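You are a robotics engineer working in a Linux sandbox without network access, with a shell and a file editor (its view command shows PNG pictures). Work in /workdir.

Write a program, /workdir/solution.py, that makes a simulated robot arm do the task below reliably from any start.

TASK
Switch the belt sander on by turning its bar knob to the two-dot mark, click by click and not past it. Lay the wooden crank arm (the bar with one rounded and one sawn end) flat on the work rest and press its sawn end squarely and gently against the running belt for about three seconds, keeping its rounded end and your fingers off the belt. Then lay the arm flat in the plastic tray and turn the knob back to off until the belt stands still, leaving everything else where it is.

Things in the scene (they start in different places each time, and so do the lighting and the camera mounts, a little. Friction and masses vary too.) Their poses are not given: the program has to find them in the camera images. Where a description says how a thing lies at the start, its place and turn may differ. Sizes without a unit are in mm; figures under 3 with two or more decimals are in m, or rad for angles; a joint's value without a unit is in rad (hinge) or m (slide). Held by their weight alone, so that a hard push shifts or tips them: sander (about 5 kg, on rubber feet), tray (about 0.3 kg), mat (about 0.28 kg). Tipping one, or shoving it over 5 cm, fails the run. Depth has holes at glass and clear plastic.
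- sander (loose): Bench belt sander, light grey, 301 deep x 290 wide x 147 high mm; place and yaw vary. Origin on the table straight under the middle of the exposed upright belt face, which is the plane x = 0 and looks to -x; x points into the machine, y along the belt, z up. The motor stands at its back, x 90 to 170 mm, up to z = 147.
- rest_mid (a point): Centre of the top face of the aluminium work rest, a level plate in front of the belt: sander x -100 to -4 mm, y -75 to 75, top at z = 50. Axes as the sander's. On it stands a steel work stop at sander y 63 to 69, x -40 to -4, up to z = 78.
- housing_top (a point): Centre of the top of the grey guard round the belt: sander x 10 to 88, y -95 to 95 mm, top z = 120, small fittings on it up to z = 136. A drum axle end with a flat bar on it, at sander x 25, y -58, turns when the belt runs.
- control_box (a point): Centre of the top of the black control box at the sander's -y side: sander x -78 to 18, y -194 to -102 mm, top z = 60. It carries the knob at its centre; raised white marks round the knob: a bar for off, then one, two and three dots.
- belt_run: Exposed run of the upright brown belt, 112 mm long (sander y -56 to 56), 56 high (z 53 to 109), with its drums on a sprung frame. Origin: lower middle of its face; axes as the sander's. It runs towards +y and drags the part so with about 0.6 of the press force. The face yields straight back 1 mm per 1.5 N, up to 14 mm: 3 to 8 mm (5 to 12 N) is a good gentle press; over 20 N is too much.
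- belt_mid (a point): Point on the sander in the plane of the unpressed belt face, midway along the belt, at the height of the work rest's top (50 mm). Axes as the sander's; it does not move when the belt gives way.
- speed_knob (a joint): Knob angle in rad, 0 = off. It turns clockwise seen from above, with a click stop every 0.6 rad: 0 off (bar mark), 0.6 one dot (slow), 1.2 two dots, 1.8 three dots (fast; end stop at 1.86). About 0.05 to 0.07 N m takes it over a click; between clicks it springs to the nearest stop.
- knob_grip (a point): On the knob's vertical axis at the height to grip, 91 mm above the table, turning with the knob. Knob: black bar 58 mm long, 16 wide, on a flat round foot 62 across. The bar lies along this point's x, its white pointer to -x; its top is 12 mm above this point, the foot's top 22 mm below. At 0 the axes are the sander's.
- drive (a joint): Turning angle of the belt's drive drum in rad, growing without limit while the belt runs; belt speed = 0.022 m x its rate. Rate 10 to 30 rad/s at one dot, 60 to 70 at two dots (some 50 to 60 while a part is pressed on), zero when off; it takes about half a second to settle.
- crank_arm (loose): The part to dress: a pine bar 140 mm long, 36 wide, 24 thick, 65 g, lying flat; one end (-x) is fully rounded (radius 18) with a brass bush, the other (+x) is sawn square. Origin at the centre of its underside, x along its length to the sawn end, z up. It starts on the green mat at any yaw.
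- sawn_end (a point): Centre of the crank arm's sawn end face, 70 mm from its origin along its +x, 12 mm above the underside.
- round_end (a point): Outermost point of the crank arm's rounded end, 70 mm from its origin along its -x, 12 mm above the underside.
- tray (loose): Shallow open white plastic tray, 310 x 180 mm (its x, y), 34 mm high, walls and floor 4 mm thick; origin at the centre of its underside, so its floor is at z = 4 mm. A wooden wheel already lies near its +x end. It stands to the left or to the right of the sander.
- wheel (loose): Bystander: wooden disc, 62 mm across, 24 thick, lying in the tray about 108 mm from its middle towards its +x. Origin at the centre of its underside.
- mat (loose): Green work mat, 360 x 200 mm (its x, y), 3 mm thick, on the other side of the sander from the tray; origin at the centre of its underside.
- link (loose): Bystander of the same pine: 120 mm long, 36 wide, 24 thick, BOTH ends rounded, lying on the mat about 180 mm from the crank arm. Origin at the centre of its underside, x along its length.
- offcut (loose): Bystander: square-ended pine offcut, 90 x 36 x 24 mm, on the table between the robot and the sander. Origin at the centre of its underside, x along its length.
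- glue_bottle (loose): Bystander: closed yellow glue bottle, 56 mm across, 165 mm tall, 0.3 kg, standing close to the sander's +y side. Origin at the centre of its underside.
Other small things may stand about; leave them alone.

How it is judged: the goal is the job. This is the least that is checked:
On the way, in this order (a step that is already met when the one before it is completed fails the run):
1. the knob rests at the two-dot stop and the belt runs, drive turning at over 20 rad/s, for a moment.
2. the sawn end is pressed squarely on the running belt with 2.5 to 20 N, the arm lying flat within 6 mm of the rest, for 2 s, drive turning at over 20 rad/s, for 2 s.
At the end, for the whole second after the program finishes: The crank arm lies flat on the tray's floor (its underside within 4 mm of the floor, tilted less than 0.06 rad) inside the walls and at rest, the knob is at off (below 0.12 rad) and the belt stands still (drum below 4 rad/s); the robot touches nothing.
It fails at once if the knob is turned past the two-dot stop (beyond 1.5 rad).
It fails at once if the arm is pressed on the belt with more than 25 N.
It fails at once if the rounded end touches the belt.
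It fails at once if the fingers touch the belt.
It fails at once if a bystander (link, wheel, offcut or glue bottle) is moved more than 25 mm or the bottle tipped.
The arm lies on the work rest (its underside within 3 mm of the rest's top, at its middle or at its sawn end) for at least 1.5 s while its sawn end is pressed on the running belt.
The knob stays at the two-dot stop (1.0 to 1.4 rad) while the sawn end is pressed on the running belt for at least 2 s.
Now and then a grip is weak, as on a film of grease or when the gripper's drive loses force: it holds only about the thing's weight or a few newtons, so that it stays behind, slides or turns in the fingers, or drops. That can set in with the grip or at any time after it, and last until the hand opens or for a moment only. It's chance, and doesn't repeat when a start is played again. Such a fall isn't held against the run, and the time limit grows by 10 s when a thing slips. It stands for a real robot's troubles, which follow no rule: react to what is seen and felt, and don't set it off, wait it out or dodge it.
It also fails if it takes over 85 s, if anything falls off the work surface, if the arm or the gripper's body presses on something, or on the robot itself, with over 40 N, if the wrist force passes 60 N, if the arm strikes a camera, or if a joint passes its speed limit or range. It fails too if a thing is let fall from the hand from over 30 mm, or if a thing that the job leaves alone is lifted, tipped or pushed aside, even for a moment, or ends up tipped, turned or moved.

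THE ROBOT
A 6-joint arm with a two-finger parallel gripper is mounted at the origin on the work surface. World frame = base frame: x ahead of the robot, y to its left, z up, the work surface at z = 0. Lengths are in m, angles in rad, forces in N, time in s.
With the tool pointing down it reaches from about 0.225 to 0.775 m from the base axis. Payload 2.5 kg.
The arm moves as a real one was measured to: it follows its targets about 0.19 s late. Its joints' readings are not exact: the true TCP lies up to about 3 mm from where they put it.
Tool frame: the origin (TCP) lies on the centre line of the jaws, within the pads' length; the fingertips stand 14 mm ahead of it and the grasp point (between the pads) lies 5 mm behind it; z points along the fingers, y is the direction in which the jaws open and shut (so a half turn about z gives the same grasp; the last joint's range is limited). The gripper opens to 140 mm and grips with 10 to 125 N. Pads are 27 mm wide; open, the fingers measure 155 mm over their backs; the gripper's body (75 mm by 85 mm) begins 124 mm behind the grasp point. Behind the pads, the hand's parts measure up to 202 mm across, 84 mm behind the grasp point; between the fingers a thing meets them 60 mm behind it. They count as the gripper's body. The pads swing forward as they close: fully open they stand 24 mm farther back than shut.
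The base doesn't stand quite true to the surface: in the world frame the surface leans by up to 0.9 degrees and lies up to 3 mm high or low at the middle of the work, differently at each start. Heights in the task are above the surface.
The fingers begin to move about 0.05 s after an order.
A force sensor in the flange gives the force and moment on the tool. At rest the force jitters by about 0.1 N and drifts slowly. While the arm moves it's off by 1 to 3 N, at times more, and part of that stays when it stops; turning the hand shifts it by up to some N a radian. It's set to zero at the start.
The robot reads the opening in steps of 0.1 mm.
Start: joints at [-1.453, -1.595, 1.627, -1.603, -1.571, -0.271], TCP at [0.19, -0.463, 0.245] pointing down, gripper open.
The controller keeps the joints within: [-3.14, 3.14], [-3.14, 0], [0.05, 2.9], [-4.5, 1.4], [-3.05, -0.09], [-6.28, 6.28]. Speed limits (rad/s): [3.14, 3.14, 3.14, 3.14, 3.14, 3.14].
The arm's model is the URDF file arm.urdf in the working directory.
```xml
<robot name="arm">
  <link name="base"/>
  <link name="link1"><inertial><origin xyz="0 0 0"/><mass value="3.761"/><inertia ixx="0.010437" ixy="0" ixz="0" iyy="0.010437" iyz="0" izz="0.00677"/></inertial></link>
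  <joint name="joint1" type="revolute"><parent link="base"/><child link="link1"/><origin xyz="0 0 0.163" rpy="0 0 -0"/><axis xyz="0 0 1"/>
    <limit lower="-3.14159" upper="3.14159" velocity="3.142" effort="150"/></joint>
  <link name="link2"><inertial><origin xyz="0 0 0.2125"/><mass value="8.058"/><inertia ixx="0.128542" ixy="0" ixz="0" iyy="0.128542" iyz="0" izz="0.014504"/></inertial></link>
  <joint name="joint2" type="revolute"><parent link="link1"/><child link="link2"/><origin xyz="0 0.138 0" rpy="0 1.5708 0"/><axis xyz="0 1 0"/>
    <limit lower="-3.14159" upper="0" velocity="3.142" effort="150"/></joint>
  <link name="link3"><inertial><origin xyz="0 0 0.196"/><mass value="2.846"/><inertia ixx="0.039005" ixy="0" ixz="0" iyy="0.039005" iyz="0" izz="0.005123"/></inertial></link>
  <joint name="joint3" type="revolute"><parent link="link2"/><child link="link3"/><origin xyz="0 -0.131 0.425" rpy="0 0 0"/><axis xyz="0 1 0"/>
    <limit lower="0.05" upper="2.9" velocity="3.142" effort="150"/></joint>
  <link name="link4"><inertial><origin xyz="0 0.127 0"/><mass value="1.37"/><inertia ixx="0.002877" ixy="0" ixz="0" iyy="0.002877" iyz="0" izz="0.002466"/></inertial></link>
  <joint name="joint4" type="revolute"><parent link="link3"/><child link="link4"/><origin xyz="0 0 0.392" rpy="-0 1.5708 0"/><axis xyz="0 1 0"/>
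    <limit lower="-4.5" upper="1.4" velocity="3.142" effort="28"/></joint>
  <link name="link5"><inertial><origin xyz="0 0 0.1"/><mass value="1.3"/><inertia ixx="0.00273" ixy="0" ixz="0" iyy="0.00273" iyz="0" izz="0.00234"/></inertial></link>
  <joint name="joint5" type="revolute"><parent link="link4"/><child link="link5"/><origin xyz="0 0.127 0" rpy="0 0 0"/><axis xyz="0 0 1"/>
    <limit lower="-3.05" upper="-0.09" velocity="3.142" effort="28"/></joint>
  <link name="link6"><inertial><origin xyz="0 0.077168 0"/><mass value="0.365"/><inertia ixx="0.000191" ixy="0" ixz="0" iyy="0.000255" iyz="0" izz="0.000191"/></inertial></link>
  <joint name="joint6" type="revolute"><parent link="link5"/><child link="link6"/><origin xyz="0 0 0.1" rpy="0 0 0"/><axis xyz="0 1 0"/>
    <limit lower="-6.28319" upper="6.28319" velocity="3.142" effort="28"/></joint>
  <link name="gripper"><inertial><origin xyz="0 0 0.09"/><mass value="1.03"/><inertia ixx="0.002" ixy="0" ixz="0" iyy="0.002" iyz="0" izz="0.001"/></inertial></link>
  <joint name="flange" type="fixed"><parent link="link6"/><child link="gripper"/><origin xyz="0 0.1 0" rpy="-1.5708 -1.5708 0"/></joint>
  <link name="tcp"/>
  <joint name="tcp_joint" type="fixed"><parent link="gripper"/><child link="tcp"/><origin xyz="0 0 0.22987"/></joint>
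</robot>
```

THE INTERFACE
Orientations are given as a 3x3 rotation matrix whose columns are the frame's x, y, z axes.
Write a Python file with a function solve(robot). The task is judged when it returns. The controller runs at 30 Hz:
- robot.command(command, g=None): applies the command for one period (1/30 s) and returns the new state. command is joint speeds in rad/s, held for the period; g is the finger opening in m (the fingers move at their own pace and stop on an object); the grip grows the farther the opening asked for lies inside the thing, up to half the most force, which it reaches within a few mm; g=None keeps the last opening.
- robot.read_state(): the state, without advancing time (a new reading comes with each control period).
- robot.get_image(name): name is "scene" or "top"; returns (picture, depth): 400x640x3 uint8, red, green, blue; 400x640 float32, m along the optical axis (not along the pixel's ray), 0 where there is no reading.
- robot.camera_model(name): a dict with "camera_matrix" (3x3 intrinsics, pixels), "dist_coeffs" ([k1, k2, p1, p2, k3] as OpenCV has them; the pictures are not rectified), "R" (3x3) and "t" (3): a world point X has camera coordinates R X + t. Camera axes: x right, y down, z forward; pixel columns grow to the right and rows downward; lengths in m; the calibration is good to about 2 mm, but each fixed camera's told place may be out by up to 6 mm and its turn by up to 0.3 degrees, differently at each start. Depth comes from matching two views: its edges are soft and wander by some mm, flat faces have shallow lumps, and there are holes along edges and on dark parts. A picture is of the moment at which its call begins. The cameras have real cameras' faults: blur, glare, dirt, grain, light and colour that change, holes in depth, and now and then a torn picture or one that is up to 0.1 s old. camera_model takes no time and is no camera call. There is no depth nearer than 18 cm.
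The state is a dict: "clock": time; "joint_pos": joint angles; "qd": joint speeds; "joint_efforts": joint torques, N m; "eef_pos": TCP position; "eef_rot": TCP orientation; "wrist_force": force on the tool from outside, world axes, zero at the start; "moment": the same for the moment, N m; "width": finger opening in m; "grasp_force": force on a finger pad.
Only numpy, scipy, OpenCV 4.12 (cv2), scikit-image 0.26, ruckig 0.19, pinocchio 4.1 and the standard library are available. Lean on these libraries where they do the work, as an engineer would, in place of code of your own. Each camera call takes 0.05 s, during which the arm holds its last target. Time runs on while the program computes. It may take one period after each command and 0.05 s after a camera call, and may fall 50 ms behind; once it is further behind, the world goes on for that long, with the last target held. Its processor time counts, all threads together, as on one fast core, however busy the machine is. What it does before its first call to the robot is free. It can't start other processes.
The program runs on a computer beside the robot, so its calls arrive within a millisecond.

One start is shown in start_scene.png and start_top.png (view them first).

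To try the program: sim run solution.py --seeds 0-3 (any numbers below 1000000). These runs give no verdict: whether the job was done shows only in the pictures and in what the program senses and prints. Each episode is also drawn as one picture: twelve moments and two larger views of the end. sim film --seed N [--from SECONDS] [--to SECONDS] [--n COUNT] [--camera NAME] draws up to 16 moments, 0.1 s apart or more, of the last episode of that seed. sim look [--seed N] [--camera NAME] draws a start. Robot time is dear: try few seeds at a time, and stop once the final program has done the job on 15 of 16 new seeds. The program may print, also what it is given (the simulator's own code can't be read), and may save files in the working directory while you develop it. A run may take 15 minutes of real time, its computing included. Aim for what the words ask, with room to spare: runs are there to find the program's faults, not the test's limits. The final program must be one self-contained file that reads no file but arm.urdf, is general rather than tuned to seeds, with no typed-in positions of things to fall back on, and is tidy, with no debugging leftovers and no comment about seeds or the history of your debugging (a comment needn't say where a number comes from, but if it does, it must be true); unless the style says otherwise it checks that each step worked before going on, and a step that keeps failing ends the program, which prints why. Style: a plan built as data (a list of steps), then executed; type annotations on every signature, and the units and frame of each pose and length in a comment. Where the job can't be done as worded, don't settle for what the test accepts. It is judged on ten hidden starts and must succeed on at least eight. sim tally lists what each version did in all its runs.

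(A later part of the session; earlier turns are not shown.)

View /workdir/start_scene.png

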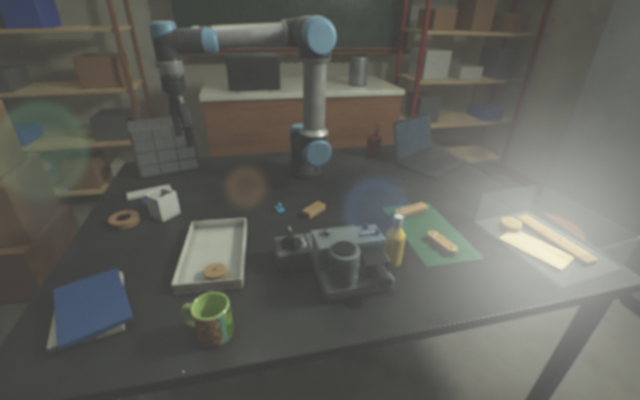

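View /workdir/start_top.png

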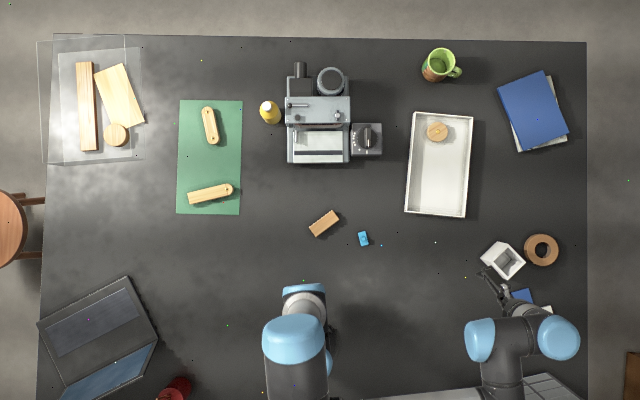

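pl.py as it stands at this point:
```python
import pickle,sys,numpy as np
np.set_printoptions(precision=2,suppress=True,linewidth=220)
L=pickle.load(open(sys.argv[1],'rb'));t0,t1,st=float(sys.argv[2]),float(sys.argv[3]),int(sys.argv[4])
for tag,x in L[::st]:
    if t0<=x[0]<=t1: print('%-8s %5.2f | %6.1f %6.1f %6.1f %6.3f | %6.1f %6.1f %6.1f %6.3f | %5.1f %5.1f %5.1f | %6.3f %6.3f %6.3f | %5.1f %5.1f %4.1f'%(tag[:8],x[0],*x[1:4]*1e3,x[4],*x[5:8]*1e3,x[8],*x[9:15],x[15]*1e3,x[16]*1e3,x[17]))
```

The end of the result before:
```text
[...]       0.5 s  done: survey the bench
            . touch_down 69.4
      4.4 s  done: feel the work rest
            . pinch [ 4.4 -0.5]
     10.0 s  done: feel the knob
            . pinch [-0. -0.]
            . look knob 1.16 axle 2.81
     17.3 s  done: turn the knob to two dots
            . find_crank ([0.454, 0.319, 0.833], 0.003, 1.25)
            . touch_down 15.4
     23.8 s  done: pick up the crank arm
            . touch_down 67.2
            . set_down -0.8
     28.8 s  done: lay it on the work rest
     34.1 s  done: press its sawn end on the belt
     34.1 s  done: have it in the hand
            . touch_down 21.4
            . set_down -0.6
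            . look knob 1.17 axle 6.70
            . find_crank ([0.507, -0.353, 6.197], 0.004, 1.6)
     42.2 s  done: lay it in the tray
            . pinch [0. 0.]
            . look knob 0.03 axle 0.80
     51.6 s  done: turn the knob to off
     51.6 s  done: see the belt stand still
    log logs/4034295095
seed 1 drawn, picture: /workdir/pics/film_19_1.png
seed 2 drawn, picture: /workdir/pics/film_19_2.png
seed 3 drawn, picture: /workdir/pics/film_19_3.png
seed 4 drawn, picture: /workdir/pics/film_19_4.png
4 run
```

```bash
cd /workdir; python3 pl.py logs/4150705246.pkl 23.5 34 3; echo; python3 pl.py logs/4020996518.pkl 29.5 35 6; sim film --seed 1 --from 30 --to 42 --n 8 --camera scene
```

```text
to:pick_ 23.57 |  503.7  375.9   14.4 -1.802 |  503.8  375.9   16.4 -1.802 |  -1.9  -0.2   0.2 | -0.015 -0.012 -0.013 |  41.0  41.0  0.0
to:pick_ 23.67 |  503.7  375.9   13.3 -1.802 |  503.9  375.9   15.5 -1.802 |  -5.0  -2.3   9.9 | -0.742  0.899 -0.070 |  41.0  41.0  4.8
pick_up  23.77 |  503.7  375.9   17.2 -1.802 |  503.9  375.9   15.5 -1.802 |  -6.5  -3.1  11.8 | -1.043  1.503 -0.088 |  41.0  41.0  5.8
pick_up  23.87 |  503.7  375.9   19.5 -1.802 |  503.7  375.9   16.1 -1.802 |  -1.7  -0.4  -0.2 | -0.017 -0.017 -0.012 |  41.0  41.0  0.0
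pick_up  23.97 |  503.7  375.9   19.5 -1.802 |  503.8  375.9   17.8 -1.802 |  -1.3   0.1   0.2 | -0.007 -0.012 -0.021 |  41.0  41.0  0.0
pick_up  24.07 |  503.7  375.9   19.5 -1.802 |  503.8  375.9   18.9 -1.802 |  -1.7  -0.4  -0.4 | -0.008 -0.023 -0.018 |  41.0  41.0  0.0
pick_up  24.17 |  503.7  375.9   19.5 -1.802 |  503.8  375.9   19.3 -1.802 |  -1.9  -0.3  -0.2 | -0.011 -0.010 -0.018 |  41.0  41.0  0.0
pick_up  24.27 |  503.7  375.9   19.5 -1.802 |  503.9  376.0   19.7 -1.802 |  -4.7  -2.8   3.6 | -0.399  0.571 -0.021 |  24.0  33.2 63.1
pick_up  24.37 |  503.7  375.9   19.5 -1.802 |  504.0  376.0   19.9 -1.802 |  -1.7  -0.4   3.2 | -0.009  0.074 -0.031 |  24.0  33.2 62.8
pick_up  24.47 |  503.7  375.9   19.5 -1.802 |  504.0  376.0   19.8 -1.802 |  -2.2  -0.4   3.0 |  0.009 -0.022 -0.041 |  24.0  33.2 62.8
gl:lay_o 24.57 |  503.7  375.9   20.1 -1.802 |  503.7  375.9   19.6 -1.802 |  -1.7  -0.5   0.1 | -0.006 -0.060 -0.032 |  24.0  35.5 10.8
gl:lay_o 24.67 |  503.7  375.9   28.7 -1.802 |  503.6  375.9   19.9 -1.802 |  -1.7  -0.3  -1.4 | -0.010 -0.016 -0.025 |  24.0  35.5  9.2
gl:lay_o 24.77 |  503.7  375.9   49.8 -1.802 |  503.5  375.8   24.2 -1.802 |  -0.9  -0.7  -2.9 | -0.004 -0.018 -0.002 |  24.0  35.5  9.2
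gl:lay_o 24.87 |  503.7  375.9   73.4 -1.802 |  503.5  375.8   36.9 -1.802 |  -1.9  -0.4  -2.1 | -0.005 -0.019 -0.021 |  24.0  35.5  9.2
gl:lay_o 24.97 |  503.2  375.3   87.5 -1.799 |  504.0  376.0   55.9 -1.802 |  -1.3  -1.0  -1.9 | -0.003 -0.023 -0.029 |  24.0  35.5  9.2
gl:lay_o 25.07 |  494.6  367.0   90.0 -1.756 |  503.8  375.7   73.5 -1.800 |  -0.7  -0.1   0.4 |  0.082 -0.110 -0.029 |  24.0  35.5  9.2
gl:lay_o 25.17 |  471.6  350.1   90.0 -1.639 |  499.1  371.3   83.5 -1.776 |   0.4   0.7   0.5 |  0.141 -0.222 -0.028 |  24.0  35.5  9.1
gl:lay_o 25.27 |  441.9  332.3   90.0 -1.480 |  485.2  360.3   87.8 -1.705 |   0.8   0.2   0.0 |  0.072 -0.226 -0.019 |  24.0  35.5  9.1
gl:lay_o 25.37 |  411.9  314.5   90.0 -1.318 |  462.6  345.2   89.7 -1.586 |  -0.0   0.1  -0.2 |  0.034 -0.110 -0.012 |  24.0  35.5  9.1
gl:lay_o 25.47 |  381.9  296.6   90.0 -1.156 |  435.5  328.4   90.8 -1.442 |  -0.4  -0.6  -0.3 |  0.003 -0.060  0.002 |  24.0  35.5  9.1
gl:lay_o 25.57 |  351.9  278.8   90.0 -0.994 |  406.5  310.8   91.3 -1.287 |   0.5   0.5  -0.5 | -0.006 -0.046  0.011 |  24.0  35.5  9.1
gl:lay_o 25.67 |  322.1  261.0   90.0 -0.835 |  376.8  293.0   91.6 -1.127 |   1.3   0.0  -1.2 | -0.003 -0.045  0.021 |  24.0  35.5  9.1
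gl:lay_o 25.77 |  298.5  243.9   90.0 -0.714 |  347.1  275.1   91.8 -0.969 |  -0.0   1.5  -1.8 | -0.017  0.029  0.013 |  24.0  35.5  9.1
gl:lay_o 25.87 |  289.5  231.5   90.0 -0.660 |  320.5  257.7   91.8 -0.830 |   0.3   1.4  -0.7 | -0.072  0.161  0.023 |  24.0  35.5  9.1
gl:lay_o 25.97 |  290.8  215.7   90.0 -0.626 |  302.8  242.7   91.3 -0.733 |  -0.3   1.6  -0.4 | -0.029  0.219  0.048 |  24.0  35.5  9.1
gl:lay_o 26.07 |  293.4  189.1   90.0 -0.552 |  295.4  227.5   90.8 -0.670 |   1.8   2.4  -0.1 |  0.131  0.109  0.030 |  24.0  35.5  9.1
gl:lay_o 26.17 |  296.1  159.1   90.0 -0.412 |  294.2  206.9   90.5 -0.603 |   1.5   3.1  -1.3 |  0.120  0.019  0.036 |  24.0  35.5  9.1
gl:lay_o 26.27 |  298.7  129.1   90.0 -0.251 |  295.8  181.0   90.4 -0.502 |   2.3   1.7  -1.2 |  0.061 -0.025  0.026 |  24.0  35.5  9.1
gl:lay_o 26.37 |  301.4   99.2   90.0 -0.090 |  298.2  152.6   90.3 -0.367 |   0.8   2.9  -1.5 |  0.040 -0.036  0.037 |  24.0  35.5  9.1
gl:lay_o 26.47 |  304.1   73.5   90.0  0.043 |  300.8  123.4   90.2 -0.218 |   1.3   4.1  -2.3 | -0.026 -0.028  0.052 |  24.0  35.5  9.1
gl:lay_o 26.57 |  306.8   61.4   90.0  0.103 |  303.3   96.1   90.2 -0.077 |   1.4   2.8  -1.9 | -0.174 -0.046  0.069 |  24.0  35.5  9.1
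gl:lay_o 26.67 |  314.1   61.2   90.0  0.111 |  305.7   76.5   90.1  0.023 |   0.7   2.6  -1.2 | -0.224  0.008  0.077 |  24.0  35.5  9.1
gl:lay_o 26.77 |  334.9   63.2   90.0  0.111 |  310.3   67.1   90.1  0.075 |  -0.2   2.7   0.1 | -0.131  0.139  0.073 |  24.0  35.5  9.1
gl:lay_o 26.87 |  363.5   65.2   90.0  0.111 |  322.9   64.3   90.4  0.097 |  -0.7   3.5  -0.7 | -0.050  0.164  0.088 |  24.0  35.5  9.1
gl:lay_o 26.97 |  388.2   67.3   90.0  0.111 |  343.9   64.3   91.0  0.106 |   0.3   3.7  -0.3 | -0.016  0.036  0.063 |  24.0  35.5  9.1
gl:lay_o 27.07 |  399.2   69.3   90.0  0.111 |  367.5   65.5   91.1  0.109 |   1.4   4.3  -0.3 |  0.002 -0.165  0.066 |  24.0  35.5  9.1
gl:lay_o 27.17 |  400.3   70.2   90.0  0.111 |  385.2   67.3   90.7  0.110 |   2.1   3.9  -0.6 |  0.028 -0.232  0.061 |  24.0  35.5  9.1
to:lay_o 27.27 |  400.3   70.2   90.0  0.111 |  394.3   68.9   90.2  0.111 |   1.5   4.0  -0.8 |  0.024 -0.143  0.068 |  24.0  35.5  9.1
to:lay_o 27.37 |  400.3   70.2   90.0  0.111 |  398.0   69.7   90.0  0.111 |   1.0   3.9  -0.7 |  0.024 -0.086  0.069 |  24.0  35.5  9.1
to:lay_o 27.47 |  400.3   70.2   90.0  0.111 |  399.5   70.0   90.0  0.111 |   0.8   3.7  -1.0 |  0.019 -0.061  0.051 |  24.0  35.5  9.1
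to:lay_o 27.57 |  400.3   70.2   89.6  0.111 |  400.0   70.1   90.0  0.111 |   0.6   3.7  -0.9 |  0.009 -0.041  0.052 |  24.0  35.5  9.1
to:lay_o 27.67 |  400.3   70.2   88.5  0.111 |  400.2   70.1   89.8  0.111 |   0.8   3.6  -0.4 |  0.007 -0.037  0.057 |  24.0  35.5  9.1
to:lay_o 27.77 |  400.3   70.2   87.4  0.111 |  400.3   70.2   89.1  0.111 |   0.7   3.9  -0.5 |  0.013 -0.031  0.061 |  24.0  35.5  9.1
to:lay_o 27.87 |  400.3   70.2   86.3  0.111 |  400.3   70.2   88.2  0.111 |   0.8   4.0  -0.7 |  0.012 -0.038  0.065 |  24.0  35.5  9.1
to:lay_o 27.97 |  400.3   70.2   85.2  0.111 |  400.3   70.2   87.1  0.111 |   1.1   4.1  -0.6 |  0.012 -0.048  0.069 |  24.0  35.5  9.1
to:lay_o 28.07 |  400.3   70.2   84.1  0.111 |  400.3   70.2   86.1  0.111 |   1.4   3.7  -0.4 |  0.015 -0.042  0.059 |  24.0  35.5  9.1
to:lay_o 28.17 |  400.3   70.2   83.0  0.111 |  400.3   70.2   85.0  0.111 |   1.3   4.0  -0.6 |  0.014 -0.039  0.061 |  24.0  35.5  9.1
to:lay_o 28.27 |  400.3   70.2   81.9  0.111 |  400.3   70.2   83.9  0.111 |   1.3   3.6  -0.4 |  0.021 -0.052  0.073 |  24.0  35.5  9.1
to:lay_o 28.37 |  400.3   70.2   80.8  0.111 |  400.3   70.2   82.8  0.111 |   1.6   3.4  -0.6 |  0.011 -0.043  0.067 |  24.0  35.5  9.1
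to:lay_o 28.47 |  400.3   70.2   79.7  0.111 |  400.3   70.2   81.7  0.111 |   1.5   3.6  -0.2 |  0.006 -0.050  0.060 |  24.0  35.5  9.1
to:lay_o 28.57 |  400.3   70.2   78.6  0.111 |  400.3   70.2   80.6  0.111 |   1.2   3.5  -0.6 |  0.012 -0.041  0.052 |  24.0  35.5  9.1
to:lay_o 28.67 |  400.3   70.2   77.5  0.111 |  400.3   70.2   79.5  0.111 |   1.1   3.6  -0.7 | -0.002 -0.030  0.058 |  24.0  35.5  9.1
to:lay_o 28.77 |  400.3   70.2   76.4  0.111 |  400.3   70.2   78.4  0.111 |   1.5   3.8  -0.3 |  0.009 -0.039  0.074 |  24.0  35.5  9.1
to:lay_o 28.87 |  400.3   70.2   75.3  0.111 |  400.3   70.2   77.3  0.111 |   1.3   3.8  -0.4 |  0.015 -0.031  0.074 |  24.0  35.5  9.1
to:lay_o 28.97 |  400.3   70.2   74.2  0.111 |  400.3   70.2   76.2  0.111 |   1.4   3.8  -0.7 |  0.002 -0.041  0.066 |  24.0  35.5  9.1
to:lay_o 29.07 |  400.3   70.2   73.1  0.111 |  400.3   70.2   75.1  0.111 |   1.6   4.2  -0.6 |  0.009 -0.037  0.078 |  24.0  35.5  9.1
to:lay_o 29.17 |  400.3   70.2   72.0  0.111 |  400.3   70.2   74.0  0.111 |   1.4   4.3  -0.4 |  0.014 -0.050  0.076 |  24.0  35.5  9.1
to:lay_o 29.27 |  400.3   70.2   70.9  0.111 |  400.3   70.2   72.9  0.111 |   1.2   3.8  -0.6 |  0.008 -0.050  0.074 |  24.0  35.5  9.1
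to:lay_o 29.37 |  400.3   70.2   69.8  0.111 |  400.3   70.2   71.8  0.111 |   1.0   4.2  -0.4 |  0.012 -0.047  0.069 |  24.0  35.5  9.1
to:lay_o 29.47 |  400.3   70.2   68.7  0.111 |  400.3   70.2   70.7  0.111 |   1.2   4.0  -0.4 |  0.013 -0.040  0.074 |  24.0  35.5  9.1
to:lay_o 29.57 |  400.3   70.2   67.6  0.111 |  400.3   70.2   69.6  0.111 |   1.6   3.9  -0.3 |  0.011 -0.048  0.073 |  24.0  35.5  9.1
to:lay_o 29.67 |  400.3   70.2   66.5  0.111 |  400.3   70.2   68.5  0.111 |   1.7   4.0  -0.3 |  0.005 -0.054  0.075 |  24.0  35.5  9.1
to:lay_o 29.77 |  400.3   70.2   65.4  0.111 |  400.3   70.2   67.4  0.111 |   0.9   3.8  -0.6 |  0.016 -0.039  0.063 |  24.0  35.5  9.1
to:lay_o 29.87 |  400.3   70.2   64.3  0.111 |  400.4   70.2   66.4  0.111 |   1.3   4.3   1.7 |  0.126 -0.021  0.064 |  24.0  35.5  9.5
press    29.97 |  400.3   70.2   66.4  0.111 |  400.3   70.2   65.6  0.111 |   1.5   4.2   0.9 |  0.089 -0.111  0.060 |  24.0  35.7  9.2
press    30.07 |  400.3   70.2   66.4  0.111 |  400.2   70.2   65.9  0.111 |   1.1   3.8  -0.3 |  0.016 -0.040  0.061 |  24.0  35.7  9.0
press    30.17 |  400.3   70.2   66.4  0.111 |  400.3   70.2   66.2  0.111 |   1.2   3.8  -0.5 |  0.013 -0.039  0.069 |  24.0  35.7  9.0
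press    30.27 |  401.7   70.3   66.3  0.111 |  400.4   70.2   66.3  0.111 |   1.1   4.0  -0.5 |  0.012 -0.015  0.065 |  24.0  35.7  9.0
press    30.37 |  403.1   70.5   66.3  0.111 |  401.0   70.2   66.3  0.111 |   1.3   3.9  -0.4 |  0.010 -0.025  0.066 |  24.0  35.7  9.0
press    30.47 |  404.5   70.6   66.2  0.111 |  402.1   70.4   66.3  0.111 |   1.5   4.1  -0.7 |  0.012 -0.031  0.077 |  24.0  35.7  9.0
press    30.57 |  405.9   70.8   66.2  0.111 |  403.4   70.5   66.2  0.111 |   1.2   3.8  -0.8 |  0.026 -0.039  0.075 |  24.0  35.7  9.0
press    30.67 |  407.3   70.9   66.2  0.111 |  404.7   70.7   66.2  0.111 |   0.9   4.2  -0.7 |  0.012 -0.038  0.071 |  24.0  35.7  9.0
press    30.77 |  408.7   71.1   66.1  0.111 |  406.1   70.8   66.2  0.111 |   0.5   4.1  -1.0 |  0.013 -0.037  0.071 |  24.0  35.7  9.0
press    30.87 |  410.0   71.2   66.1  0.111 |  407.5   71.0   66.1  0.111 |   0.8   3.5  -0.6 |  0.009 -0.047  0.065 |  24.0  35.7  9.0
press    30.97 |  411.4   71.4   66.0  0.111 |  408.8   71.1   66.1  0.111 |   1.2   3.7  -0.9 |  0.017 -0.037  0.063 |  24.0  35.7  9.0
press    31.07 |  412.8   71.6   66.0  0.111 |  410.2   71.3   66.0  0.111 |   1.0   3.9  -0.7 |  0.019 -0.031  0.071 |  24.0  35.7  9.0
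press    31.17 |  414.2   71.7   66.0  0.111 |  411.6   71.4   66.0  0.111 |   0.7   3.9  -0.7 |  0.013 -0.040  0.066 |  24.0  35.7  9.0
press    31.27 |  415.6   71.9   65.9  0.111 |  413.0   71.6   65.9  0.111 |   1.0   3.8  -0.6 |  0.016 -0.030  0.074 |  24.0  35.7  9.0
press    31.37 |  417.0   72.0   65.9  0.111 |  414.4   71.7   65.9  0.111 |   0.9   3.9  -0.5 |  0.019 -0.032  0.060 |  24.0  35.7  9.0
press    31.47 |  418.4   72.2   65.9  0.111 |  415.7   71.9   65.9  0.111 |  -0.2   4.0   0.3 |  0.078  0.278  0.085 |  24.0  35.7  9.1
press    31.57 |  419.6   72.3   65.9  0.111 |  417.1   72.1   65.8  0.111 |  -0.3   3.9   0.1 |  0.053  0.279  0.077 |  24.0  35.7  9.1
press    31.67 |  420.8   72.4   65.9  0.111 |  418.4   72.2   65.8  0.111 |  -0.2   3.9  -0.3 |  0.035  0.277  0.097 |  24.0  35.7  9.1
press    31.77 |  422.0   72.6   65.9  0.111 |  419.6   72.3   65.8  0.111 |  -0.1   3.7  -0.2 |  0.029  0.281  0.095 |  24.0  35.7  9.1
press    31.87 |  423.2   72.7   65.9  0.111 |  420.9   72.5   65.8  0.111 |  -0.4   3.9   0.3 |  0.011  0.267  0.081 |  24.0  35.7  9.1
press    31.97 |  423.9   72.8   65.9  0.111 |  422.0   72.6   66.0  0.111 |  -8.1   5.0  11.6 |  0.092  2.818  0.106 |  24.0  33.3 62.0
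press    32.07 |  420.6   72.4   66.0  0.111 |  422.7   72.7   66.0  0.111 |  -8.2   4.8  11.7 |  0.122  2.967  0.152 |  24.0  33.3 62.0
press    32.17 |  415.6   71.9   66.1  0.111 |  422.0   72.6   66.1  0.111 |   1.6   5.0   1.8 |  0.265 -0.158  0.133 |  24.0  33.3 61.1
press    32.27 |  410.6   71.3   66.2  0.111 |  418.7   72.2   66.0  0.111 |   1.3   3.8  -0.2 |  0.021 -0.106  0.065 |  24.0  33.3 61.2
press    32.37 |  406.4   70.8   66.3  0.111 |  414.3   71.7   66.1  0.111 |   1.6   4.3  -0.9 |  0.011 -0.050  0.080 |  24.0  33.3 61.3
to:recov 32.47 |  406.1   70.8   66.4  0.111 |  410.1   71.3   66.2  0.111 |   1.1   3.8  -0.5 |  0.008 -0.001  0.064 |  24.0  33.3 61.3
to:recov 32.57 |  406.1   70.8   66.4  0.111 |  407.7   71.0   66.3  0.111 |   1.3   3.7  -0.9 |  0.019 -0.001  0.066 |  24.0  33.3 61.3
to:recov 32.67 |  406.1   70.8   66.4  0.111 |  406.7   70.9   66.3  0.111 |   1.4   3.8  -0.7 |  0.011 -0.028  0.061 |  24.0  33.3 61.3
to:recov 32.77 |  406.1   70.8   66.4  0.111 |  406.3   70.8   66.3  0.111 |   1.1   3.9  -0.5 |  0.011 -0.032  0.075 |  24.0  33.3 61.3
to:recov 32.87 |  406.1   70.8   65.2  0.111 |  406.2   70.8   66.3  0.111 |   1.6   4.0  -0.6 |  0.010 -0.040  0.062 |  24.0  33.3 61.3
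to:recov 32.97 |  406.1   70.8   63.2  0.111 |  406.2   70.8   65.9  0.111 |  -4.4   4.9  13.3 |  0.226  1.804  0.062 |  24.0  33.3 62.5
recover  33.07 |  406.1   70.8   65.9  0.111 |  406.2   70.8   65.2  0.111 |   1.0   4.0   0.0 |  0.007 -0.020  0.064 |  55.3  43.2  0.0
recover  33.17 |  406.1   70.8   65.9  0.111 |  406.1   70.8   65.4  0.111 |   1.1   3.9   0.3 |  0.020 -0.036  0.057 |  55.3  55.2  0.0
recover  33.27 |  406.1   70.8   65.9  0.111 |  406.2   70.8   65.7  0.111 |   1.4   3.8   0.1 |  0.023 -0.049  0.072 |  55.3  55.4  0.0
gl:recov 33.37 |  406.1   70.8   67.9  0.111 |  406.1   70.8   65.8  0.111 |   1.1   3.7   0.1 |  0.010 -0.034  0.058 |  55.3  55.4  0.0
gl:recov 33.47 |  406.1   70.8   81.3  0.111 |  406.0   70.8   67.0  0.111 |   1.3   4.1  -0.8 |  0.009 -0.034  0.069 |  55.3  55.4  0.0
gl:recov 33.57 |  406.1   70.8  110.2  0.111 |  405.9   70.8   74.2  0.111 |   0.5   4.6  -2.2 |  0.012 -0.032  0.068 |  55.3  55.4  0.0
gl:recov 33.67 |  406.1   70.8  147.9  0.111 |  406.2   70.8   92.4  0.111 |   1.3   4.9  -1.6 |  0.026 -0.024  0.067 |  55.3  55.4  0.0
gl:recov 33.77 |  406.1   70.8  182.4  0.111 |  407.2   70.6  121.3  0.111 |   2.4   3.8  -2.1 |  0.023 -0.040  0.060 |  55.3  55.4  0.0
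gl:recov 33.87 |  406.1   70.7  203.5  0.111 |  407.9   70.5  154.0  0.111 |   1.4   4.0   0.7 | -0.001 -0.043  0.072 |  55.3  55.4  0.0
gl:recov 33.97 |  402.6   66.1  210.6  0.087 |  407.7   70.4  181.6  0.110 |   2.0   3.5   0.9 |  0.057 -0.072  0.066 |  55.3  55.4  0.0

to:lay_o 29.52 |  478.1    3.9   69.1 -3.121 |  478.0    3.9   71.0 -3.121 |  -0.0  -1.6  -0.6 | -0.013  0.034  0.009 |  24.0  33.2 63.0
to:lay_o 29.73 |  478.1    3.9   66.9 -3.121 |  478.0    3.9   68.8 -3.121 |  -0.2  -1.5  -0.4 | -0.015  0.033  0.017 |  24.0  33.2 63.0
press    29.93 |  478.1    3.9   67.4 -3.121 |  478.2    3.8   67.2 -3.121 |  -9.2  -0.7  20.9 |  0.686  3.071  0.062 |  24.0  33.2 64.9
press    30.12 |  478.1    3.9   67.4 -3.121 |  478.1    3.9   67.5 -3.121 |  -2.6  -1.4   5.3 |  0.143  0.807  0.052 |  24.0  33.2 63.4
press    30.32 |  480.0    3.9   67.6 -3.121 |  478.4    3.9   67.5 -3.121 |  -1.6  -1.9   2.3 |  0.011  0.518  0.044 |  24.0  33.2 63.2
press    30.52 |  482.7    4.0   67.7 -3.121 |  480.3    3.9   67.6 -3.121 |  -0.7  -1.8  -0.7 | -0.017  0.100  0.019 |  24.0  33.2 63.0
press    30.73 |  485.5    4.0   67.6 -3.121 |  482.9    4.0   67.6 -3.121 |  -0.7  -1.7   0.0 | -0.008  0.102  0.019 |  24.0  33.2 63.0
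press    30.93 |  488.3    4.1   67.6 -3.121 |  485.7    4.0   67.6 -3.121 |  -1.0  -1.7   0.3 | -0.004  0.199  0.017 |  24.0  33.2 63.0
press    31.12 |  491.0    4.1   67.6 -3.121 |  488.4    4.1   67.6 -3.121 |  -1.2  -1.7   0.2 | -0.005  0.206  0.018 |  24.0  33.2 63.0
press    31.32 |  493.5    4.2   67.7 -3.121 |  491.1    4.2   67.6 -3.121 |  -2.9  -1.5   2.0 |  0.162  0.819  0.097 |  24.0  33.2 63.2
press    31.52 |  494.7    4.2   67.9 -3.121 |  493.0    4.4   67.6 -3.120 |  -7.3   0.9   5.1 |  0.707  2.214  0.231 |  24.0  33.2 63.5
press    31.73 |  495.1    4.2   68.2 -3.121 |  493.9    4.6   67.7 -3.120 |  -7.2   1.0   3.1 |  0.960  2.241  0.271 |  24.0  33.2 63.3
press    31.93 |  495.6    4.2   68.3 -3.121 |  494.3    4.8   67.8 -3.120 |  -7.2   1.8   0.9 |  1.160  2.136  0.289 |  24.0  33.2 63.1
press    32.12 |  496.0    4.2   68.3 -3.121 |  494.7    4.9   67.8 -3.120 |  -7.7   2.1   1.0 |  1.348  2.336  0.330 |  24.0  33.2 63.1
press    32.33 |  496.2    4.3   68.4 -3.121 |  495.0    4.9   67.8 -3.120 |  -8.3   2.6   0.8 |  1.470  2.514  0.352 |  24.0  33.2 63.1
press    32.52 |  496.2    4.3   68.4 -3.121 |  495.2    5.0   67.8 -3.120 |  -8.6   2.7   0.8 |  1.503  2.554  0.368 |  24.0  33.2 63.1
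press    32.73 |  496.3    4.3   68.4 -3.121 |  495.2    5.0   67.9 -3.120 |  -8.5   2.7   0.5 |  1.488  2.534  0.351 |  24.0  33.2 63.1
press    32.92 |  496.3    4.3   68.5 -3.121 |  495.2    5.0   67.9 -3.120 |  -8.4   2.8   0.4 |  1.510  2.524  0.350 |  24.0  33.2 63.0
press    33.12 |  496.4    4.3   68.5 -3.121 |  495.3    5.0   67.9 -3.120 |  -8.5   3.1   0.2 |  1.562  2.519  0.353 |  24.0  33.2 63.0
press    33.33 |  496.4    4.3   68.5 -3.121 |  495.3    5.0   67.9 -3.120 |  -8.5   3.2   0.3 |  1.584  2.595  0.354 |  24.0  33.2 63.0
press    33.52 |  496.5    4.3   68.5 -3.121 |  495.4    5.0   67.9 -3.120 |  -8.3   3.1   0.3 |  1.599  2.587  0.354 |  24.0  33.2 63.0
press    33.73 |  496.5    4.3   68.5 -3.121 |  495.4    5.0   67.9 -3.120 |  -8.6   3.0   0.2 |  1.604  2.620  0.355 |  24.0  33.2 63.0
press    33.92 |  496.5    4.3   68.5 -3.121 |  495.4    5.0   67.9 -3.120 |  -8.7   3.1   0.1 |  1.605  2.610  0.364 |  24.0  33.2 63.0
press    34.12 |  496.5    4.3   68.5 -3.121 |  495.4    5.0   67.9 -3.120 |  -8.8   2.8   0.2 |  1.607  2.608  0.376 |  24.0  33.2 63.0
press    34.33 |  496.5    4.3   68.5 -3.121 |  495.4    5.0   67.9 -3.120 |  -8.3   3.2  -0.2 |  1.614  2.564  0.370 |  24.0  33.2 63.0
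press    34.52 |  495.9    4.2   68.5 -3.121 |  495.4    5.1   67.9 -3.120 |  -8.5   3.3   0.2 |  1.616  2.606  0.371 |  24.0  33.2 63.0
press    34.73 |  486.4    4.0   67.9 -3.121 |  493.1    4.7   67.9 -3.120 |  -2.9   0.2  -1.2 |  0.673  1.000  0.156 |  24.0  33.2 62.9
press    34.92 |  478.5    3.9   67.4 -3.121 |  485.3    4.0   67.8 -3.121 |   0.3  -1.6  -0.6 | -0.019  0.030  0.004 |  24.0  33.2 63.0
picture: /workdir/pics/part_0_1.png
```

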